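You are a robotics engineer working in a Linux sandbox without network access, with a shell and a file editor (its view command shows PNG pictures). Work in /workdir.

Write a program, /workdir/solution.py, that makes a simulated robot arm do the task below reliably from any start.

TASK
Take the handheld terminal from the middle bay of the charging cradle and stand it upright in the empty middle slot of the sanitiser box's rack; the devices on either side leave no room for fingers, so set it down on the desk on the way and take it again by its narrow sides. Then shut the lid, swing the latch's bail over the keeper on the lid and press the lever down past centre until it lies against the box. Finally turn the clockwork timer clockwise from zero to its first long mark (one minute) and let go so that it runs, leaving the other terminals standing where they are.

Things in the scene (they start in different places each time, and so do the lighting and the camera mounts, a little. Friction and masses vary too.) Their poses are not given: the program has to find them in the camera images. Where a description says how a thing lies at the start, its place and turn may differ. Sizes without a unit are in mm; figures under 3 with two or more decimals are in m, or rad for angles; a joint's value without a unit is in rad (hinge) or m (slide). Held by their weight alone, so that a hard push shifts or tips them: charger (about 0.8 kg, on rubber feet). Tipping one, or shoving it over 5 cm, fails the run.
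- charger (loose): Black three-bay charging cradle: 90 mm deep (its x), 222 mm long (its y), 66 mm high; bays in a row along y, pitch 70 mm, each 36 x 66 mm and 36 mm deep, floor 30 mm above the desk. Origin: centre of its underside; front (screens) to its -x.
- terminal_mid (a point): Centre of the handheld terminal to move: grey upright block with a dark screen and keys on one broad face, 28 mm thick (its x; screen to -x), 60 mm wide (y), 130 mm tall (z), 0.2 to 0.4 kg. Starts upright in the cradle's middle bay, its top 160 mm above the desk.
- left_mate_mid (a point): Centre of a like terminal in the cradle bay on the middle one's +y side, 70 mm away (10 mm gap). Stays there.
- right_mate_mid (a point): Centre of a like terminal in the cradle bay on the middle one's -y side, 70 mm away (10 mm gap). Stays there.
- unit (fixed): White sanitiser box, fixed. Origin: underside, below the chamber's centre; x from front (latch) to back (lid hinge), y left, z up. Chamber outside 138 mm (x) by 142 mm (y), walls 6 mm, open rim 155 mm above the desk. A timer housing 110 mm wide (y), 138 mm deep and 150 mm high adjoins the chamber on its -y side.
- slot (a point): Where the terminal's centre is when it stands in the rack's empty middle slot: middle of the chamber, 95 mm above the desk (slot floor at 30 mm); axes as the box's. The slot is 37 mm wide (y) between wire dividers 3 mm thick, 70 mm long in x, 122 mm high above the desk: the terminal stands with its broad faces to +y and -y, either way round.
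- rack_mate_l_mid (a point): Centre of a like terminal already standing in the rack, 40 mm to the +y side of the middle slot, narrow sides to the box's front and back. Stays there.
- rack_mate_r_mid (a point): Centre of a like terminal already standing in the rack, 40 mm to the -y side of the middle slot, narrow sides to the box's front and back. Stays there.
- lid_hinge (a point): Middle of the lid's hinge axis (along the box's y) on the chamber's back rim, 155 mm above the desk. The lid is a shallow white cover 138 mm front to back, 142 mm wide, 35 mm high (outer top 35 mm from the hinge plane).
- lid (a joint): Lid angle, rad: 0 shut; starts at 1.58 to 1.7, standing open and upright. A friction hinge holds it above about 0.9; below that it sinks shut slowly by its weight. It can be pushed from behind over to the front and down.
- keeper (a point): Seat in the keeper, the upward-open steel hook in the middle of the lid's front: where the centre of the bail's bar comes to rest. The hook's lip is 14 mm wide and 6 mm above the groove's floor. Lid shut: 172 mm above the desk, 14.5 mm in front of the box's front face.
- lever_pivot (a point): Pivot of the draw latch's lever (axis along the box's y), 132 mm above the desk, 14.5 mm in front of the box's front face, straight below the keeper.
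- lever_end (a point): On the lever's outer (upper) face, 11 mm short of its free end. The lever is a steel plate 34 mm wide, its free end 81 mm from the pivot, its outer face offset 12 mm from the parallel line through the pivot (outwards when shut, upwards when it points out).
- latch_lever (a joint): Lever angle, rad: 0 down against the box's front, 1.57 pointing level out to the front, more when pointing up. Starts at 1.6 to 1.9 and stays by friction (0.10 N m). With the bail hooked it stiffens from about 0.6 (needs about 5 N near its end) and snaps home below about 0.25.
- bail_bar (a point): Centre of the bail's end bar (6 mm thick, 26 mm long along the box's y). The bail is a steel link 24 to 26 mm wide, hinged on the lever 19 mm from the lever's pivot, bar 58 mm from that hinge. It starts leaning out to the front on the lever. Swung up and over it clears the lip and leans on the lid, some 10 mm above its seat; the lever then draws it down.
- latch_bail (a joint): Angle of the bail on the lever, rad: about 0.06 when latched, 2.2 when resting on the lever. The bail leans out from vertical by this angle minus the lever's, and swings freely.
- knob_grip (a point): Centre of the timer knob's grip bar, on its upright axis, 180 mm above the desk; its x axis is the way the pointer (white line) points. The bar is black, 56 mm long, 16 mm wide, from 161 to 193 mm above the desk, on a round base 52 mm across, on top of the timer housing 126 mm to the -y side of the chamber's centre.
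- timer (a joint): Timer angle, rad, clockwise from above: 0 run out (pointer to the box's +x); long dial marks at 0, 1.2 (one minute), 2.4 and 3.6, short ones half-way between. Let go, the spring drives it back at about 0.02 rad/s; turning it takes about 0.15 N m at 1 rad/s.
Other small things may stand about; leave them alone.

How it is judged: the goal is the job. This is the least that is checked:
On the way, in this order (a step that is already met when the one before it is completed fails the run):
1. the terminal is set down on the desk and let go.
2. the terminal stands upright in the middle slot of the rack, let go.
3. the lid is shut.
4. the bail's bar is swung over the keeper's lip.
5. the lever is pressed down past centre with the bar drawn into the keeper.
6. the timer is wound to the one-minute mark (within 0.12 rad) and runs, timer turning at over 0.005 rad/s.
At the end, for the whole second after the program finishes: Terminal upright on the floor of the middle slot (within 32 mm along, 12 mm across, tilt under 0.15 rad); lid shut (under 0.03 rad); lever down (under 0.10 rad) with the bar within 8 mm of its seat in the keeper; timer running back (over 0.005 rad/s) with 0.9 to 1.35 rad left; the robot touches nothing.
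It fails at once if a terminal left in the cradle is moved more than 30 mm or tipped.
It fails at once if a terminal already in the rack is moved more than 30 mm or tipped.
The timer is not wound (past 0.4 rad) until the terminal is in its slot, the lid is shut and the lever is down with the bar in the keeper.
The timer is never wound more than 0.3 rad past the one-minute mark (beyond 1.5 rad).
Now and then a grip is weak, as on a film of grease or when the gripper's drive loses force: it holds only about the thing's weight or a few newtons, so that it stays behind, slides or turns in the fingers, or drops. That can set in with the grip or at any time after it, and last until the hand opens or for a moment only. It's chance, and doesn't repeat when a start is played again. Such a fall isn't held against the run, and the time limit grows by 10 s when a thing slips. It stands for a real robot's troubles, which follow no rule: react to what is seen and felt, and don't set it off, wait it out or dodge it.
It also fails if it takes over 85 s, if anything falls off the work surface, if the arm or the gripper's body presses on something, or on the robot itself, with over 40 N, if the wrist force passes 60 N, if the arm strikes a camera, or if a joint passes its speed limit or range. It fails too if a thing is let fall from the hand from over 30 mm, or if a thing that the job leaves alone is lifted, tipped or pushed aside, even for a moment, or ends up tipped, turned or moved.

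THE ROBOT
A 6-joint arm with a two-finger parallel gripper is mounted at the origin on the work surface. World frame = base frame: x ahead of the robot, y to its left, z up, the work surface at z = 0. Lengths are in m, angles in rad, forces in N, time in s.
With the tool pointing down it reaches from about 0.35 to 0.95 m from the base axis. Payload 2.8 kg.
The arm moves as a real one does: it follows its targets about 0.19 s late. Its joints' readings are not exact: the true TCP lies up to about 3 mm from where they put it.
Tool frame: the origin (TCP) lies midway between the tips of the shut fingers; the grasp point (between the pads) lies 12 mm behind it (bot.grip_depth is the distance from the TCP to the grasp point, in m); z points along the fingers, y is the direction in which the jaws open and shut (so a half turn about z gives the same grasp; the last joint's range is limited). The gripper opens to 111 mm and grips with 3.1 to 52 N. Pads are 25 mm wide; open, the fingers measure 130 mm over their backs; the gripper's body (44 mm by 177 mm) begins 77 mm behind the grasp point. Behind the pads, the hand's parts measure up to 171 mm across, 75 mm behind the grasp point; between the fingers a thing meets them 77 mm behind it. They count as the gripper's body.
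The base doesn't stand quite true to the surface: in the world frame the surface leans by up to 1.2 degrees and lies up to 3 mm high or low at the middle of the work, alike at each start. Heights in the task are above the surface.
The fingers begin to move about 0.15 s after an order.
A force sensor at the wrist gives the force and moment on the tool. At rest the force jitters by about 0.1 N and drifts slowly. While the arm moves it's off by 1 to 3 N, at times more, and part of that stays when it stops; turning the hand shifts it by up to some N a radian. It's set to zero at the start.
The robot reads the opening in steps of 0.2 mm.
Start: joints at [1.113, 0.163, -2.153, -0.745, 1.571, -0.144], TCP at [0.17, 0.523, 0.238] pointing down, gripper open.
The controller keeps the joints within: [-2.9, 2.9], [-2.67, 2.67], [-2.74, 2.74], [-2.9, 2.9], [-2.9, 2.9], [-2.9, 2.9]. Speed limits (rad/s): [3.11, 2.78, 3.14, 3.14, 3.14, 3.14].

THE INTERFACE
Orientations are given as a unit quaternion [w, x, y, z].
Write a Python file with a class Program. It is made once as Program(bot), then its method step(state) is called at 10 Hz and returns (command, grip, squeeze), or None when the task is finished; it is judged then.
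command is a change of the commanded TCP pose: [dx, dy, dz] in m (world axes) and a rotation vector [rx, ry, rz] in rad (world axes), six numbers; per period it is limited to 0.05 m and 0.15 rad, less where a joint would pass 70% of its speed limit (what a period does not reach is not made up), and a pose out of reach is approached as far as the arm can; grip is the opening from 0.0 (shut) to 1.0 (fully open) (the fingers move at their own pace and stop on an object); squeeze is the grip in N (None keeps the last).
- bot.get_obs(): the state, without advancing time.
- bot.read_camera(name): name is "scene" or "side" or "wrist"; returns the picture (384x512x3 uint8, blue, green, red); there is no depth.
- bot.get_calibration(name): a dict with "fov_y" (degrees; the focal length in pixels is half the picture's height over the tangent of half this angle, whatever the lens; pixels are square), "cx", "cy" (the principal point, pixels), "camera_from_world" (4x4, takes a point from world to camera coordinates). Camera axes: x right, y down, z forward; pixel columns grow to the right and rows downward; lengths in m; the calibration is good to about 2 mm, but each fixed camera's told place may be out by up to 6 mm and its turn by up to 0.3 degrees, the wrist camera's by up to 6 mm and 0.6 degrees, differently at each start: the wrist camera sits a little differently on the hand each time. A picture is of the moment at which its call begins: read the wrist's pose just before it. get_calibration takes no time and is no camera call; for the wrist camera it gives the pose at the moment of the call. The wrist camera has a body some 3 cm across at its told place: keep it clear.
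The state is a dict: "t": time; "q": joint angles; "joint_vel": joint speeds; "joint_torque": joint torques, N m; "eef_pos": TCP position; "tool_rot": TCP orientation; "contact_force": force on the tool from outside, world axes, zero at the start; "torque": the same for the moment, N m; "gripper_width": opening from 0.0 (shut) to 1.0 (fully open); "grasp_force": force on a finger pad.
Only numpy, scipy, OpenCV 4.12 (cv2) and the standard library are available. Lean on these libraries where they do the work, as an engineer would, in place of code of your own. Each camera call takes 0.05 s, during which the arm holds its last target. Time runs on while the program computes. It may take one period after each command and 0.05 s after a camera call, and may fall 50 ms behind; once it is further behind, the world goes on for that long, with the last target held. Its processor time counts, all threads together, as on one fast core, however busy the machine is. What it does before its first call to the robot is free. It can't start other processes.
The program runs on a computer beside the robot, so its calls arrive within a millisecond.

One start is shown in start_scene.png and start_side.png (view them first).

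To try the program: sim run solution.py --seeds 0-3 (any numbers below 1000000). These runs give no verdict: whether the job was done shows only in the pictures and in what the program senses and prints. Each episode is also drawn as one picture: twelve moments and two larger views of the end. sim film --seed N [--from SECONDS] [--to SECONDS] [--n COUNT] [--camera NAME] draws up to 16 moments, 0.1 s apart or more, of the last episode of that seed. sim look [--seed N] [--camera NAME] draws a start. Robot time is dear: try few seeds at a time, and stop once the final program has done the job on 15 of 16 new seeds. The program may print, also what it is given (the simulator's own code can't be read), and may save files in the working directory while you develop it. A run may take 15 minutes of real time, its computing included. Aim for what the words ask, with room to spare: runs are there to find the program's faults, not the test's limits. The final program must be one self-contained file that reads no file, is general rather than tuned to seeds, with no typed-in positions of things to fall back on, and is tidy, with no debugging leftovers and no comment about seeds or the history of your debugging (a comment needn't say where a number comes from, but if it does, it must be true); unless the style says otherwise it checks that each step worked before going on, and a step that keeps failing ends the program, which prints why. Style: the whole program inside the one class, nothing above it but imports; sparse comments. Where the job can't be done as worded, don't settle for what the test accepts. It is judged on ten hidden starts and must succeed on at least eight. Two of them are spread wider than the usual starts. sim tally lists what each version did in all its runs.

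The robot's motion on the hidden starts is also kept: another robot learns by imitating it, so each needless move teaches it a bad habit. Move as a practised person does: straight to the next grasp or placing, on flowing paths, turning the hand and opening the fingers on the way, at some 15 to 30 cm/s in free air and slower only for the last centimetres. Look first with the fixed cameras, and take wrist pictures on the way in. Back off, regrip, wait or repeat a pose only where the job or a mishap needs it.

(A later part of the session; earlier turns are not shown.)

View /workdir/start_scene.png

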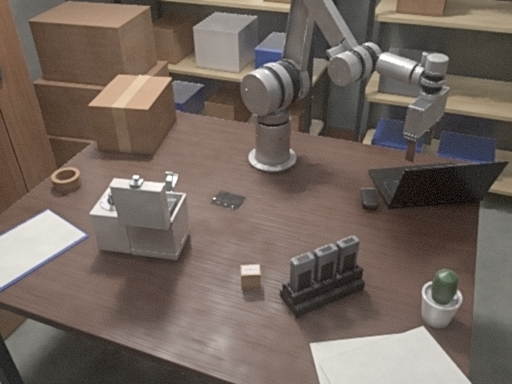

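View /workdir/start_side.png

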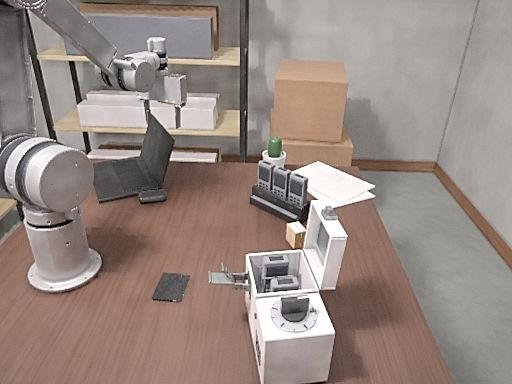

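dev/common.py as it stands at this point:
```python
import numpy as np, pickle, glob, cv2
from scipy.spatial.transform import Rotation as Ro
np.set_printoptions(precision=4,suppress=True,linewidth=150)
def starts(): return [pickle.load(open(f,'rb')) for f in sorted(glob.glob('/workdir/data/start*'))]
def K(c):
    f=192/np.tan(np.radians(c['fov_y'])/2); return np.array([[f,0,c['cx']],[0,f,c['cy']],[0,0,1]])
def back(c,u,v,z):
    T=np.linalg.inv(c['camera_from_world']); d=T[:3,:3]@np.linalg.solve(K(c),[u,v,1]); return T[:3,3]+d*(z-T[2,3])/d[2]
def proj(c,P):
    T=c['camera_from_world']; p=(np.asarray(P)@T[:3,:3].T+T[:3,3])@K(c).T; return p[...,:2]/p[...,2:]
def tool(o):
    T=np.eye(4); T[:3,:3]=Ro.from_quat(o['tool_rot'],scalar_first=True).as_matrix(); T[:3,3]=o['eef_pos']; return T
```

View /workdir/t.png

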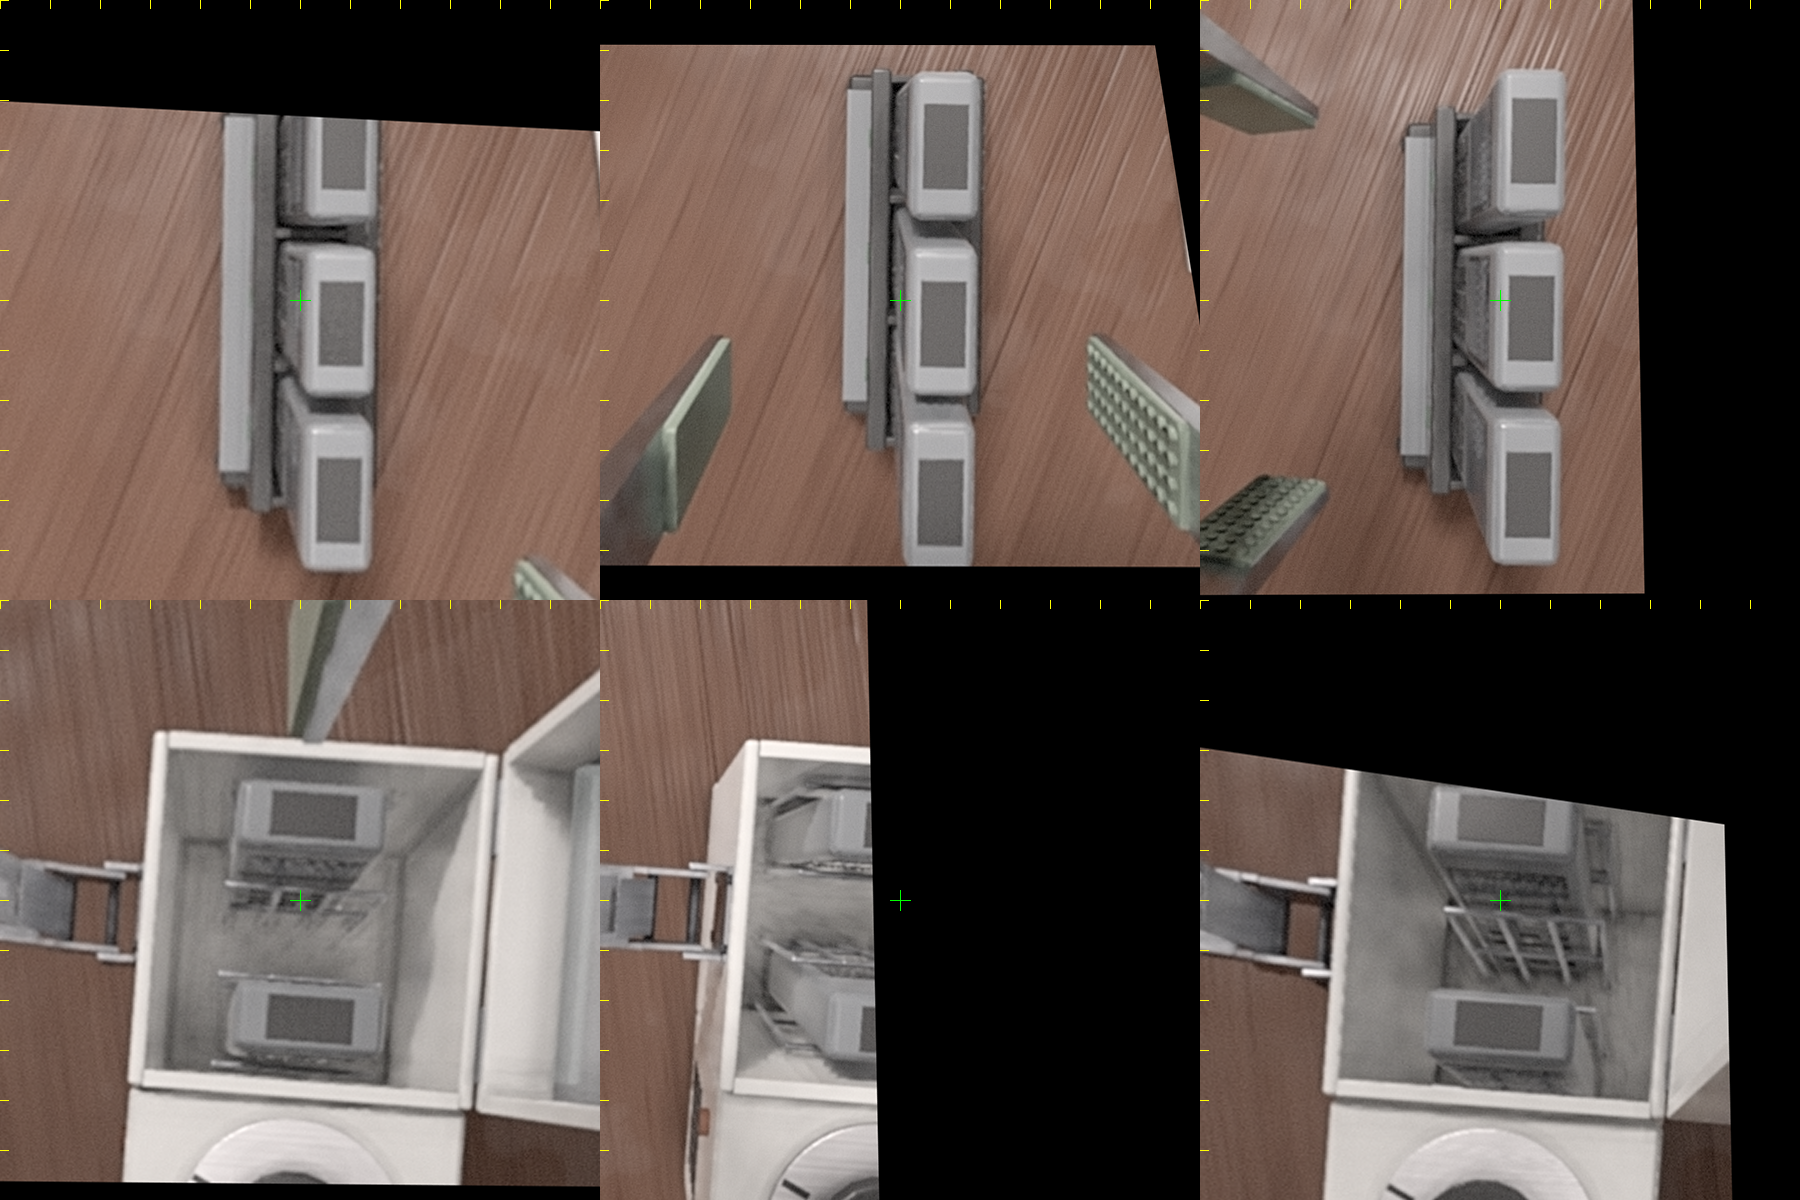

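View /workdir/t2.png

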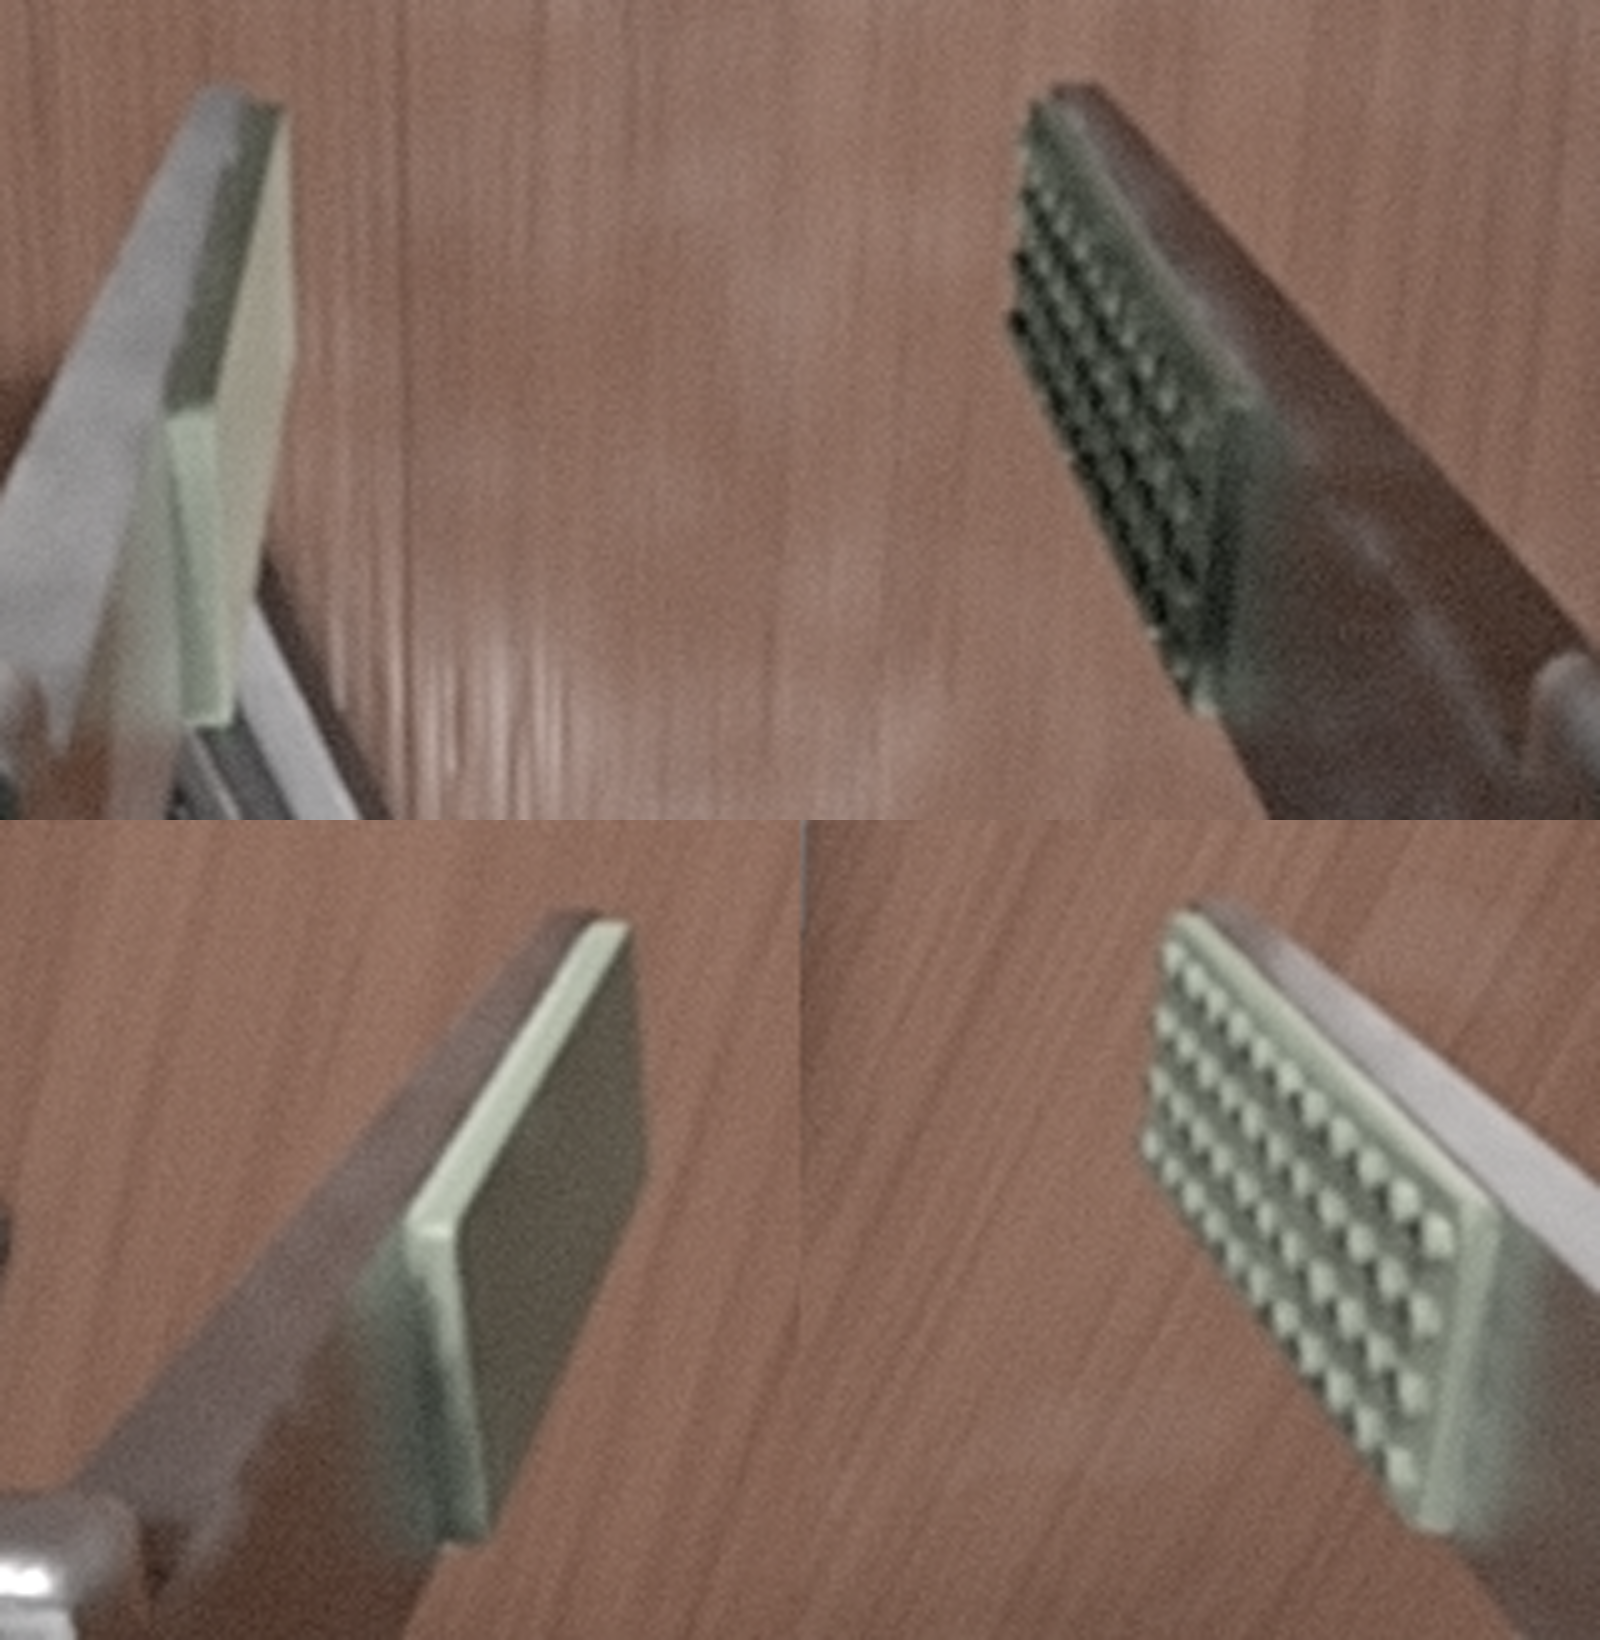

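```bash
cd /workdir/dev; cat > ba.py <<'E'
from common import *
from scipy.optimize import least_squares
log,pics=pickle.load(open('../data/survey.pkl','rb'))
W={p[0]:p for p in pics if p[1]=='wrist'}
def T(v):
    A=np.eye(4);A[:3,:3]=Ro.from_rotvec(v[3:]).as_matrix();A[:3,3]=v[:3];return A
def rect(cx,cy,a,b,z,s):
    c=np.array([[cx+a,cy+b,z],[cx-a,cy+b,z],[cx-a,cy-b,z],[cx+a,cy-b,z]])[::s]
    return [(c[i],c[(i+1)%4]) for i in range(4)]
names=['cam']*6+['cr']*6+['bx']*6+['k1','f','wa','wb','ri','ro']+['m']*8+['pad']*5
def model(x,b,p):
    wa,wb,ri,ro=x[20:24];m=x[24:32]
    if b=='cr': return rect(0,0,wa,wb,.16,-1)+rect(m[0],.07+m[1],wa,wb,.16,-1)+rect(m[2],-.07+m[3],wa,wb,.16,-1)
    if b=='bx': return rect(0,0,.063+ri,.065+ri,.155,-1)+rect(m[4],.04+m[5],wb,wa,.16,-1)+rect(m[6],-.04+m[7],wb,wa,.16,-1)+rect(0,0,.069+ro,.071+ro,.155,1)[:2]
    h=p[2]['gripper_width']*.111/2; a,z,dl,dr,a2=x[32:37]
    return [(np.array(u),np.array(v)) for u,v in [([a2,-h-dl,z],[-a,-h-dl,z]),([-a,-h-dl,z],[-a,-h-dl,-.04]),([-a,h+dr,z],[a2,h+dr,z]),([-a,h+dr,-.04],[-a,h+dr,z])]]
def pts(x,b,p):
    E=model(x,b,p);u=np.linspace(.15,.85,8)[:,None]
    return np.vstack([a+(c-a)*u for a,c in E]),np.vstack([(c-a)+0*u for a,c in E])
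def pr(x,b,p,P):
    A=T(x[:6])@p[3]['camera_from_world']@(tool(p[2]) if b=='pad' else T(x[6:12] if b=='cr' else x[12:18]))
    q=P@A[:3,:3].T+A[:3,3];q=q[:,:2]/q[:,2:];q=q*(1+x[18]*(q**2).sum(1,keepdims=True))*(1+x[19]);k=K(p[3]);return q*k[0,0]+k[:2,2]
x=np.r_[np.zeros(6),.571+.0165*np.cos(.38)+.0095*np.sin(.38),.325+.0165*np.sin(.38)-.0095*np.cos(.38),0,0,0,.37,.581,-.162,0,0,0,-.19,0,0,.009,.017,0,0,np.zeros(8),.0125,0,0,0,.0125]
x0=x.copy();sg=np.r_[[.006]*3,[.01]*3,[1]*12,.2,.0001,[.01]*4,[.003]*8,[.003]*4,1e-4]
V=[('cr',k) for k in('cr0','crmove','cr1','cr2')]+[('bx',k) for k in('bx0','bxmove','bx1','la0','la1','ti0')]+[('pad',k) for k in('cr0','cr1','cr2','bx0','bxmove','bx1','la0')]
def feat(im,b):
    f=im.astype(np.float32)
    return cv2.GaussianBlur(f[...,0]*.3+f[...,1]*.7 if b!='pad' else -(f[...,2]-f[...,1])/(f[...,2]+20)*500,(0,0),.7)
for rng in (14,9,5,3,3):
    M=[]
    for b,k in V:
        p=W[k];P,D=pts(x,b,p);u=pr(x,b,p,P);t=pr(x,b,p,P+D*.01)-u;t/=np.linalg.norm(t,axis=1)[:,None];n=np.c_[t[:,1],-t[:,0]]*(1 if b!='pad' else 1)
        s=np.arange(-rng-1,rng+1.1,.25);m=(u[:,None]+s[None,:,None]*n[:,None]).astype(np.float32)
        pf=cv2.remap(feat(p[4],b),m,None,cv2.INTER_CUBIC);g=pf[:,4:]-pf[:,:-4];j=g.argmax(1);ok=(g.max(1)>5)&(u>8).all(1)&(u<[504,376]).all(1)
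        M.append((b,p,ok,u+n*s[j+2][:,None],n))
    def res(x,sep=False):
        r=[((pr(x,b,p,pts(x,b,p)[0])-u)*n).sum(1)[ok] for b,p,ok,u,n in M]
        return r if sep else np.concatenate(r+[(x-x0)/sg])
    x=least_squares(res,x,loss='cauchy',x_scale=np.minimum(sg,.01)).x
for (b,k),r in zip(V,res(x,True)): print(b,k,len(r),np.median(np.abs(r)).round(2))
print('cam',x[:6]);print('cr',x[6:12],T(x[6:12])[:3,2]);print('bx',x[12:18],T(x[12:18])[:3,2]);print(x[18:24],x[24:32],x[32:])
ims={}
for b,p,ok,u,n in M:
    im=ims.setdefault(p[0],p[4].copy())
    for q in pr(x,b,p,pts(x,b,p)[0]): cv2.circle(im,tuple(np.round(q).astype(int)),1,(0,255,0),-1)
im=list(ims.values())[1:10]
cv2.imwrite('../t.png',np.vstack([np.hstack(im[i:i+3]) for i in range(0,9,3)]))
E
python3 ba.py
```

View /workdir/t.png

```text
cr cr0 84 0.24
cr crmove 84 0.24
cr cr1 96 0.24
cr cr2 96 0.25
bx bx0 64 0.27
bx bxmove 67 0.25
bx bx1 112 0.23
bx la0 30 0.71
bx la1 46 0.26
bx ti0 85 0.24
pad cr0 8 2.25
pad cr1 4 1.38
pad cr2 6 1.84
pad bx0 16 1.76
pad bxmove 13 2.31
pad bx1 13 1.25
pad la0 7 0.79
cam [ 0.0026  0.004  -0.0004  0.0015 -0.0069 -0.0014]
cr [ 0.5917  0.3259 -0.0004 -0.0008 -0.0239  0.3627] [-0.0235 -0.0035  0.9997]
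bx [ 0.5863 -0.1666 -0.0007 -0.0004 -0.015  -0.1972] [-0.0149  0.0018  0.9999]
[ 0.0125 -0.      0.0089  0.0169 -0.0004  0.    ] [-0.0001  0.0007  0.0001 -0.0006 -0.0033 -0.0005  0.0014 -0.0003] [0.016  0.0018 0.0121 0.0094 0.0125]
```

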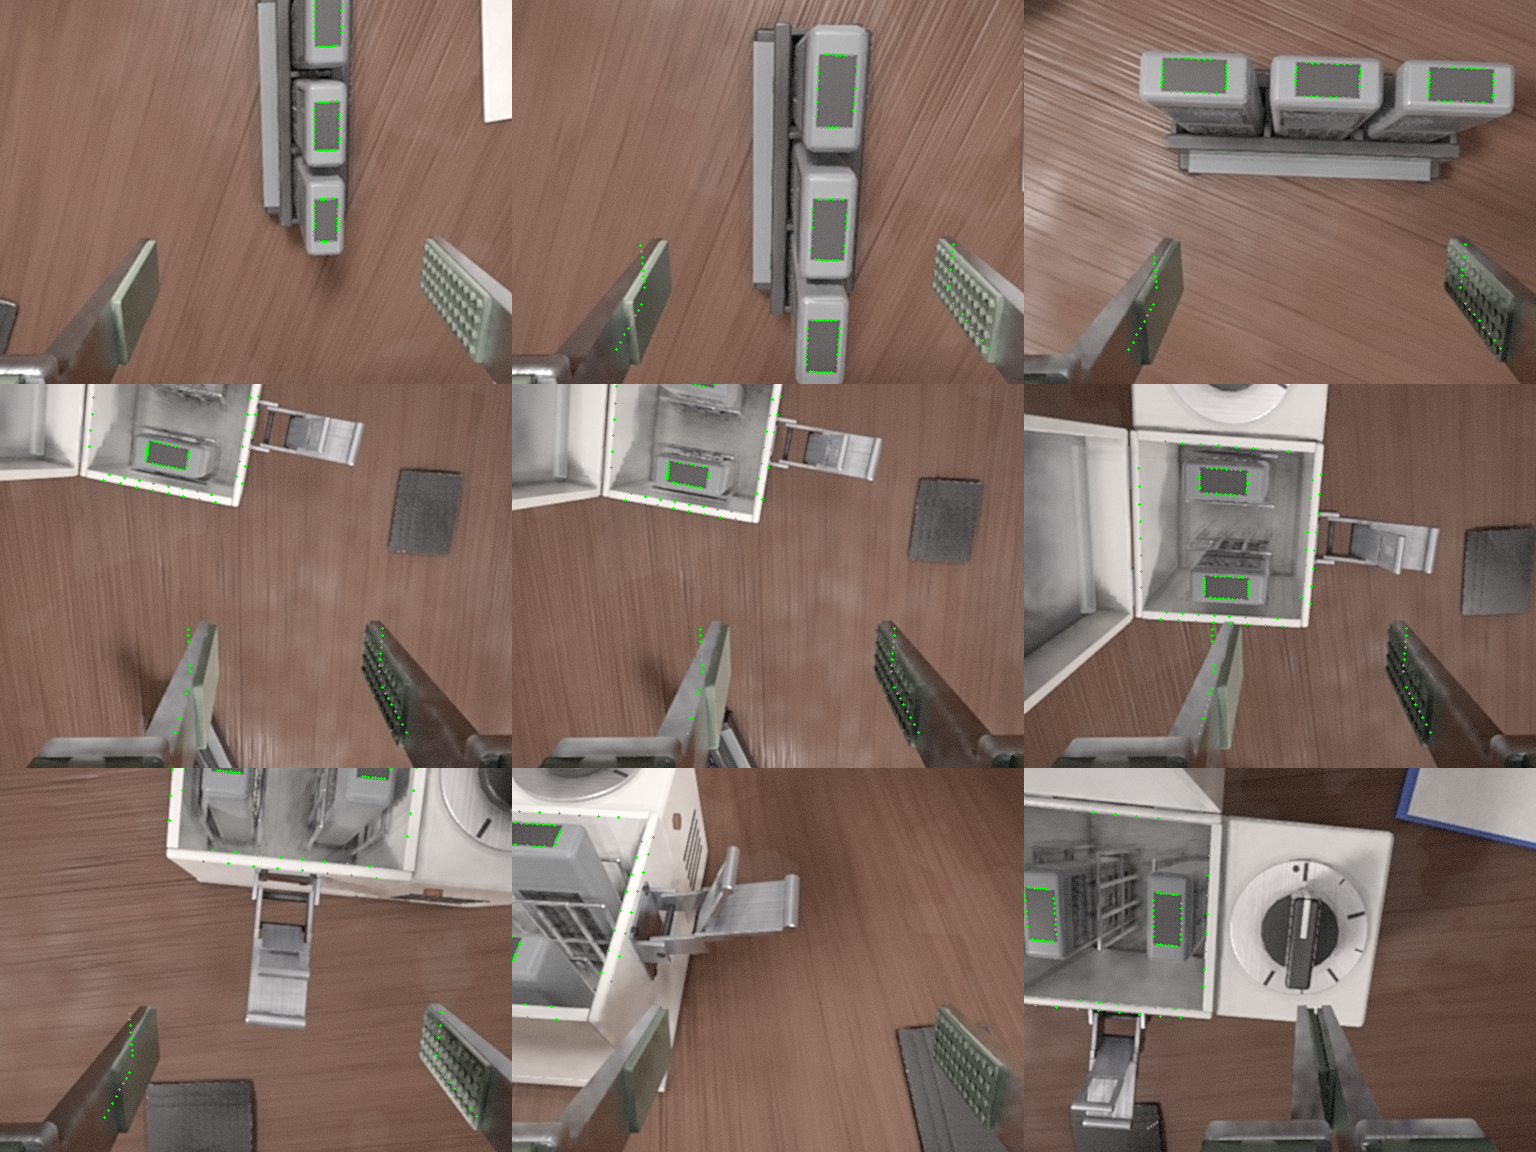

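```bash
cd /workdir/dev; sed -i "s/(1 if b!='pad' else 1)/(1 if b!='pad' else -1)/; s/\[1\]\*12,.2,.0001/[1]*12,.0001,.0001/" ba.py; python3 ba.py; sed "s/-(f\[...,2\]-f\[...,1\])\/(f\[...,2\]+20)\*500/(f[...,1]-f[...,2])*3/" ba.py > ba2.py; python3 ba2.py | tail -11
```

```text
cr cr0 84 0.24
cr crmove 84 0.24
cr cr1 96 0.25
cr cr2 96 0.25
bx bx0 64 0.24
bx bxmove 67 0.26
bx bx1 112 0.25
bx la0 31 0.54
bx la1 48 0.3
bx ti0 85 0.26
pad cr0 32 0.89
pad cr1 32 0.54
pad cr2 32 0.79
pad bx0 32 0.77
pad bxmove 32 0.76
pad bx1 32 0.85
pad la0 30 1.38
cam [ 0.0033  0.0041 -0.0006  0.002  -0.0096 -0.0007]
cr [ 0.5917  0.3257  0.     -0.0025 -0.0244  0.3644] [-0.0243 -0.0019  0.9997]
bx [ 0.5862 -0.1666 -0.0008 -0.0006 -0.0144 -0.1964] [-0.0142  0.002   0.9999]
[-0.     -0.      0.0089  0.0169 -0.0003  0.0001] [-0.0001  0.0007  0.0001 -0.0005 -0.0034 -0.0005  0.0013 -0.0004] [ 0.009  -0.0031 -0.0006  0.0005  0.0125]
pad cr0 32 0.26
pad cr1 32 0.29
pad cr2 32 0.31
pad bx0 32 0.38
pad bxmove 30 0.27
pad bx1 32 0.38
pad la0 30 0.47
cam [ 0.0031  0.004  -0.0005  0.002  -0.0083 -0.0018]
cr [ 0.5923  0.3258  0.     -0.002  -0.0284  0.3632] [-0.0282 -0.0031  0.9996]
bx [ 0.5864 -0.1669 -0.0006 -0.0018 -0.0158 -0.1973] [-0.0156  0.0033  0.9999]
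[ 0.     -0.      0.0089  0.017  -0.0003  0.0001] [-0.      0.0007  0.0001 -0.0005 -0.0033 -0.0005  0.0013 -0.0004] [ 0.0105 -0.0019 -0.0005  0.0006  0.0125]
```

```bash
cd /workdir; cat > dev/head.py <<'E'
from collections import deque
from types import SimpleNamespace

import cv2
import numpy as np
from scipy.spatial.transform import Rotation


class Program:
    """Moves a terminal from its cradle to the sanitiser, latches the lid and winds the timer.

    Poses are 4x4 matrices in the desk frame: the world frame leant so that the desk is z = 0.
    A terminal's origin is the centre of its underside.
    """

    DESK_LEAN, DESK_HEIGHT = (-0.001, -0.0155, 0), -0.0095
    BRIGHT, GREY, GREEN = range(3)
    SLOTS = {"camera": slice(0, 6), "box": slice(6, 12), "terminal": slice(12, 18)}
    STROKE, TALL, BITE, SQUEEZE = 0.111, 0.130, 0.032, 40.0
    FAST, BRISK, SLOW, CREEP, TURN = 0.28, 0.16, 0.08, 0.03, 1.35
    MINUTE = 1.2
    TRIES = 3

E
cat > dev/vis.py <<'E'
    # Geometry

    @staticmethod
    def frame(position=(0, 0, 0), turn=(0, 0, 0)):
        pose = np.eye(4)
        pose[:3, :3] = Rotation.from_rotvec(turn).as_matrix()
        pose[:3, 3] = position
        return pose

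    def down(self, x, y, z, yaw=0.0, tilt=0.0):
        """A hand pose pointing down, the fingers tilted towards +x."""
        return (self.frame((x, y, z), (0, -tilt, 0)) @ self.frame(turn=(0, 0, yaw))
                @ self.frame(turn=(np.pi, 0, 0)))

    @staticmethod
    def carry(pose, points):
        return np.asarray(points) @ pose[:3, :3].T + pose[:3, 3]

    @staticmethod
    def shifted(pose, x=0.0, y=0.0, z=0.0):
        pose = pose.copy()
        pose[:3, 3] += x, y, z
        return pose

    @staticmethod
    def heading(pose):
        return np.arctan2(pose[1, 0], pose[0, 0])

    @staticmethod
    def turn_between(a, b):
        return Rotation.from_matrix(b[:3, :3] @ a[:3, :3].T).as_rotvec()

    def blend(self, a, b, share):
        pose = self.frame(turn=share * self.turn_between(a, b)) @ a
        pose[:3, 3] = a[:3, 3] + share * (b[:3, 3] - a[:3, 3])
        return pose

    # Edge models: rows of point, direction, direction of the higher side, channel

    @staticmethod
    def edge(a, b, higher, channel, count):
        a, span = np.asarray(a, float), np.subtract(b, a)
        rest = np.r_[span / np.linalg.norm(span), higher, channel]
        return np.array([np.r_[a + share * span, rest] for share in np.linspace(0.15, 0.85, count)])

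    def rectangle(self, centre, half_x, half_y, inside, channel, count, sides=range(4)):
        """A level outline; sides are +x, +y, -x, -y and inside is the sign of the contrast."""
        rows = []
        for side in sides:
            out = np.array([(1, 0, 0), (0, 1, 0), (-1, 0, 0), (0, -1, 0)][side])
            middle = centre + out * (half_x, half_y, 0)
            along = np.cross((0, 0, 1), out) * (half_x, half_y, 0)
            rows.append(self.edge(middle - along, middle + along, -inside * out, channel, count))
        return np.vstack(rows)

    def build_models(self):
        rect, bright, grey = self.rectangle, self.BRIGHT, self.GREY
        bays = (-0.07, 0, 0.07)
        self.window = rect((0, 0, self.TALL), 0.009, 0.017, -1, bright, 10)
        self.windows = np.vstack([rect((0, y, self.TALL), 0.009, 0.017, -1, bright, 6) for y in bays])
        self.cradle_outline = np.vstack(
            [rect((0, y, 0.160), 0.014, 0.030, 1, grey, 2, (1, 2, 3)) for y in bays]
            + [rect((0, y, 0.160), 0.014, 0.030, 1, bright, 2, (0, 2)) for y in bays]
            + [rect((0, 0, 0.003), 0.045, 0.111, -1, bright, 5, (0, 2, 3))])
        self.rim = np.vstack([
            rect((0, 0, 0.155), 0.0627, 0.0647, -1, bright, 14),
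            rect((0, 0, 0.155), 0.069, 0.071, 1, bright, 14, (1, 2))])
        self.box_outline = np.vstack([
            rect((0, 0, 0.155), 0.069, 0.071, 1, grey, 5, (1, 2)),
            rect((0, -0.126, 0.150), 0.069, 0.055, 1, grey, 4, (0, 2, 3)),
            rect((0, -0.126, 0.150), 0.069, 0.055, 1, bright, 4, (0, 2, 3)),
            rect((0, -0.055, 0), 0.069, 0.126, 1, grey, 5, (0, 1, 3))])

    def pads(self, width):
        rows = []
        for y in (-width / 2, width / 2 + 0.0007):
            corner = (-0.0105, y, -0.002)
            rows.append(self.edge((0.0125, y, -0.002), corner, (0, 0, -1), self.GREEN, 10))
            rows.append(self.edge(corner, (-0.0105, y, -0.040), (1, 0, 0), self.GREEN, 10))
        return np.vstack(rows)

    # Vision

    def look(self, name="wrist"):
        state, calibration = self.bot.get_obs(), self.bot.get_calibration(name)
        picture = self.bot.read_camera(name)
        blue, green, red = cv2.split(cv2.GaussianBlur(picture.astype(np.float32), (0, 0), 0.7))
        return SimpleNamespace(
            picture=picture, on_wrist=name == "wrist", hand=self.hand_of(state),
            width=state["gripper_width"] * self.STROKE,
            told=np.array(calibration["camera_from_world"]) @ self.desk,
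            focal=len(picture) / 2 / np.tan(np.radians(calibration["fov_y"]) / 2),
            centre=np.array([calibration["cx"], calibration["cy"]]),
            maps=[60 * np.log(0.4 * blue + 0.6 * green + 15), 150 * (green - red) / (red + 20), green - red])

    def camera_from_desk(self, view):
        return np.linalg.inv(self.pose["camera"]) @ view.told if view.on_wrist else view.told

    @staticmethod
    def pixels(view, points):
        return points[..., :2] / np.maximum(points[..., 2:], 1e-3) * view.focal + view.centre

    @staticmethod
    def sample(image, u, v):
        return cv2.remap(image, np.float32(u), np.float32(v), cv2.INTER_LINEAR, borderValue=np.nan)

    def contrast(self, view, edges, poses, reach):
        """How well each pose fits, -1 to 1, comparing the picture at `reach` to both sides of the edges."""
        lens = np.array([[view.focal, 0, view.centre[0], 0], [0, view.focal, view.centre[1], 0], [0, 0, 1, 0]])
        rows = np.float32(lens @ self.camera_from_desk(view) @ poses).transpose(1, 0, 2).copy()
        total = np.zeros(len(poses), np.float32)
        for channel in np.unique(edges[:, 9]):
            part = edges[edges[:, 9] == channel]
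            points = np.vstack([part[:, :3] + sign * reach * part[:, 6:9] for sign in (1, -1)])
            points = np.float32(np.c_[points, np.ones(len(points))].T)
            for first in range(0, len(poses), 1000):
                u, v, w = rows[:, first:first + 1000] @ points
                values = self.sample(view.maps[int(channel)], u / w, v / w)
                step = cv2.patchNaNs(values[:, :len(part)] - values[:, len(part):])
                total[first:first + 1000] += (step / (np.abs(step) + 8)).sum(axis=1)
        return total / len(edges)

    def spread(self, pose, half_x, half_y, step, yaws):
        """Poses on a level grid about `pose`, turned about the vertical."""
        turned = np.array([self.shifted(self.frame(turn=(0, 0, yaw)) @ self.shifted(pose, *-pose[:3, 3]),
                                        *pose[:3, 3]) for yaw in yaws])
        x, y = np.meshgrid(*(step * np.arange(-round(h / step), round(h / step) + 1) for h in (half_x, half_y)))
        poses = np.repeat(turned[None], x.size, axis=0)
        poses[..., 0, 3] += x.reshape(-1, 1)
        poses[..., 1, 3] += y.reshape(-1, 1)
        return poses.reshape(-1, 4, 4)

    def search(self, views, edges, poses, reach):
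        scores = np.mean([self.contrast(view, edges, poses, reach) for view in views], axis=0)
        return poses[scores.argmax()], scores.max()

    def locate(self, views, edges):
        """Finds a thing standing anywhere in the work area with its front to the robot."""
        poses = self.spread(self.frame((0.60, 0.03, 0)), 0.24, 0.50, 0.016, np.linspace(-0.9, 0.9, 13))
        scores = sum(self.contrast(view, edges, poses, 0.011) for view in views)
        near = np.vstack([self.spread(pose, 0.008, 0.008, 0.004, np.linspace(-0.09, 0.09, 7))
                          for pose in poses[np.argsort(scores)[-25:]]])
        return self.search(views, edges, near, 0.006)

    def expect(self, name, pose, spread):
        slot = self.SLOTS[name]
        self.pose[name] = pose
        self.covariance[slot, :] = self.covariance[:, slot] = 0
        self.covariance[slot, slot] = np.diag(np.square(spread))

    def find_edges(self, view, edges, pose, span):
        """The strongest step of the right sign within `span` pixels across each model edge."""
        pose = self.camera_from_desk(view) @ pose
        at, ahead, beside = (self.pixels(view, self.carry(pose, edges[:, :3] + 1e-3 * offset))
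                             for offset in (0, edges[:, 3:6], edges[:, 6:9]))
        normals = (ahead - at)[:, ::-1] * (1, -1)
        normals *= (np.sign(np.sum(normals * (beside - at), axis=1)) / np.linalg.norm(normals, axis=1))[:, None]
        offsets = np.arange(-span - 1, span + 1.1, 0.25)
        u, v = (at[:, None] + offsets[:, None] * normals[:, None]).transpose(2, 0, 1)
        profiles = np.choose(edges[:, 9:].astype(int), [self.sample(image, u, v) for image in view.maps])
        steps = np.nan_to_num(profiles[:, 8:] - profiles[:, :-8])
        seen = np.isfinite(profiles).all(axis=1)
        return at + offsets[4 + steps.argmax(axis=1), None] * normals, normals, seen, seen & (steps.max(axis=1) > 3)

    def refine(self, view, edges, name=None, in_hand=False, spans=(7, 4, 2, 2)):
        """Iterated Kalman update of a thing's pose and the wrist camera's mounting from one picture.

        Returns the share of the visible edge points that fit; a poor fit changes nothing.
        """
        before, change = dict(self.pose), np.zeros(24)
        prior = np.zeros((24, 24))
        prior[:18, :18] = np.linalg.inv(self.covariance)
        prior[18:, 18:] = np.diag(np.repeat((1e-5, 1e-5) if in_hand else (5e-4, 1e-3), 3) ** -2.0)
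        for span in spans:
            pose = (view.hand if in_hand else np.eye(4)) @ self.pose.get(name, np.eye(4))
            pose = np.linalg.inv(view.told) @ self.frame(-change[18:21], -change[21:]) @ view.told @ pose
            found, normals, seen, good = self.find_edges(view, edges, pose, span)
            pose = self.camera_from_desk(view) @ pose
            points = self.carry(pose, edges[:, :3])
            miss = np.sum((found - self.pixels(view, points)) * normals, axis=1)
            slope = np.c_[normals, -np.sum(normals * points[:, :2], axis=1) / points[:, 2]] * view.focal / points[:, 2:]
            jacobian = np.zeros((len(edges), 24))
            jacobian[:, :6] = jacobian[:, 18:] = -np.c_[slope, np.cross(points, slope)]
            if name:
                slope = slope @ pose[:3, :3]
                jacobian[:, self.SLOTS[name]] = np.c_[slope, np.cross(edges[:, :3], slope)]
            miss += jacobian @ change
            for scale in np.geomspace(span, 0.7, 6):
                weights = good / (1 + ((miss - jacobian @ change) / scale) ** 2) ** 2
                information = prior + jacobian.T * weights @ jacobian
                change = np.linalg.solve(information, jacobian.T @ (weights * miss))
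            for key, slot in self.SLOTS.items():
                self.pose[key] = before[key] @ self.frame(change[slot][:3], change[slot][3:])
        share = np.sum(good & (np.abs(miss - jacobian @ change) < 1)) / max(seen.sum(), 0.4 * len(edges))
        if share > 0.55:
            self.covariance = np.linalg.inv(information)[:18, :18]
        else:
            self.pose = before
        return share

E
cat > dev/tv.py <<'E'
from common import *
import time
src=open('head.py').read()+open('vis.py').read()+'''
    def hand_of(self,s): return np.linalg.inv(self.desk)@tool(s)
    def __init__(self,bot):
        self.bot=bot; self.desk=self.frame((0,0,self.DESK_HEIGHT),self.DESK_LEAN); self.build_models()
        self.pose={k:np.eye(4) for k in self.SLOTS}; self.covariance=np.eye(18)*1e-4
        self.expect('camera',np.eye(4),[.0035]*3+[.006]*3)
'''
exec(src)
class Bot:
    def __init__(s,d): s.d=d
    def get_obs(s): return s.d['obs']
    def get_calibration(s,n): return s.d[n][0]
    def read_camera(s,n): return s.d[n][1]
cv2.setNumThreads(1)
ims=[]
for d in starts():
    p=Program(Bot(d)); t=time.process_time(); V=[p.look('scene'),p.look('side')]; out=[]
    im=[v.picture.copy() for v in V]
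    for E in (p.box_outline,p.cradle_outline):
        T,s=p.locate(V,E); out+=[T[0,3],T[1,3],p.heading(T),s]
        for v,i in zip(V,im):
            for q in p.pixels(v,p.carry(v.told@T,E[:,:3])): cv2.circle(i,tuple(np.round(q).astype(int)),1,(0,255,0),-1)
    t=time.process_time()-t
    for E,o in ((p.box_outline,0),(p.cradle_outline,4)):
        P=p.spread(p.frame((0.60, 0.03, 0)), 0.24, 0.50, 0.016, np.linspace(-0.9, 0.9, 13)); sc=sum(p.contrast(v,E,P,.011) for v in V)/2
        far=np.hypot(P[:,0,3]-out[o],P[:,1,3]-out[o+1])>.04; out+=[sc.max(),sc[far].max()]
    v=p.look(); sh=p.refine(v,p.pads(v.width),in_hand=True,spans=(20,10,4,2))
    print(np.round(out,3),round(t,2),round(sh,2),p.pose['camera'][:3,3]*1e3)
    ims.append(np.hstack([im[0][140:330,60:400],im[1][140:330,160:420]]))
cv2.imwrite('../t.png',np.vstack([np.hstack(ims[i:i+3]) for i in range(0,12,3)]))
d=starts()[0]
for a,b in (((504,163),(158,110)),((385,175),(177,140))):
  for z in (.1,.13,.16,.19,.22): print(z,back(d['scene'][0],*a,z),back(d['side'][0],*b,z))
E
cd dev; OPENBLAS_NUM_THREADS=1 python3 tv.py
```

View /workdir/t.png

```text
[ 0.576 -0.166 -0.12   0.397  0.584  0.33   0.36   0.486  0.479  0.395  0.488  0.329] 0.11 0.52 [0. 0. 0.]
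[ 0.592 -0.142 -0.15   0.418  0.536  0.222  0.51   0.528  0.437  0.337  0.532  0.339] 0.1 0.5 [0. 0. 0.]
[ 0.568 -0.17   0.06   0.4    0.584  0.21   0.15   0.49   0.4    0.258  0.417  0.287] 0.1 0.5 [0. 0. 0.]
[ 0.576 -0.154 -0.15   0.471  0.604  0.35   0.09   0.542  0.471  0.349  0.498  0.293] 0.1 0.5 [0. 0. 0.]
[ 0.584 -0.094  0.15   0.336  0.564  0.306  0.72   0.448  0.377  0.273  0.422  0.265] 0.1 0.45 [0. 0. 0.]
[ 0.584 -0.154 -0.03   0.409  0.64   0.286  0.3    0.373  0.455  0.31   0.363  0.258] 0.1 0.55 [0. 0. 0.]
[ 0.592 -0.106 -0.09   0.417  0.46   0.21  -0.09   0.462  0.485  0.36   0.489  0.334] 0.1 0.5 [0. 0. 0.]
[ 0.58  -0.098 -0.06   0.455  0.416  0.37   0.51   0.52   0.543  0.373  0.473  0.334] 0.1 0.52 [0. 0. 0.]
[ 0.576 -0.098  0.12   0.357  0.508  0.182  0.18   0.346  0.414  0.309  0.368  0.263] 0.1 0.5 [0. 0. 0.]
[ 0.588 -0.162  0.15   0.385  0.592  0.254  0.15   0.538  0.454  0.265  0.491  0.274] 0.1 0.52 [0. 0. 0.]
[ 0.6   -0.162 -0.12   0.418  0.536  0.21   0.24   0.378  0.441  0.315  0.336  0.229] 0.1 0.5 [0. 0. 0.]
[ 0.568 -0.138 -0.18   0.404  0.572  0.298 -0.12   0.364  0.422  0.348  0.375  0.316] 0.1 0.52 [0. 0. 0.]
0.1 [-0.1238  0.8143  0.1   ] [-0.0302  1.0724  0.1   ]
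0.13 [-0.0733  0.807   0.13  ] [-0.0033  0.9808  0.13  ]
0.16 [-0.0229  0.7997  0.16  ] [0.0236 0.8892 0.16  ]
0.19 [0.0275 0.7924 0.19  ] [0.0506 0.7976 0.19  ]
0.22 [0.0779 0.7851 0.22  ] [0.0775 0.7061 0.22  ]
0.1 [0.1128 0.4581 0.1   ] [0.151  0.6854 0.1   ]
0.13 [0.156  0.4617 0.13  ] [0.1695 0.612  0.13  ]
0.16 [0.1992 0.4653 0.16  ] [0.1879 0.5385 0.16  ]
0.19 [0.2424 0.4688 0.19  ] [0.2064 0.465  0.19  ]
0.22 [0.2856 0.4724 0.22  ] [0.2248 0.3916 0.22  ]
```

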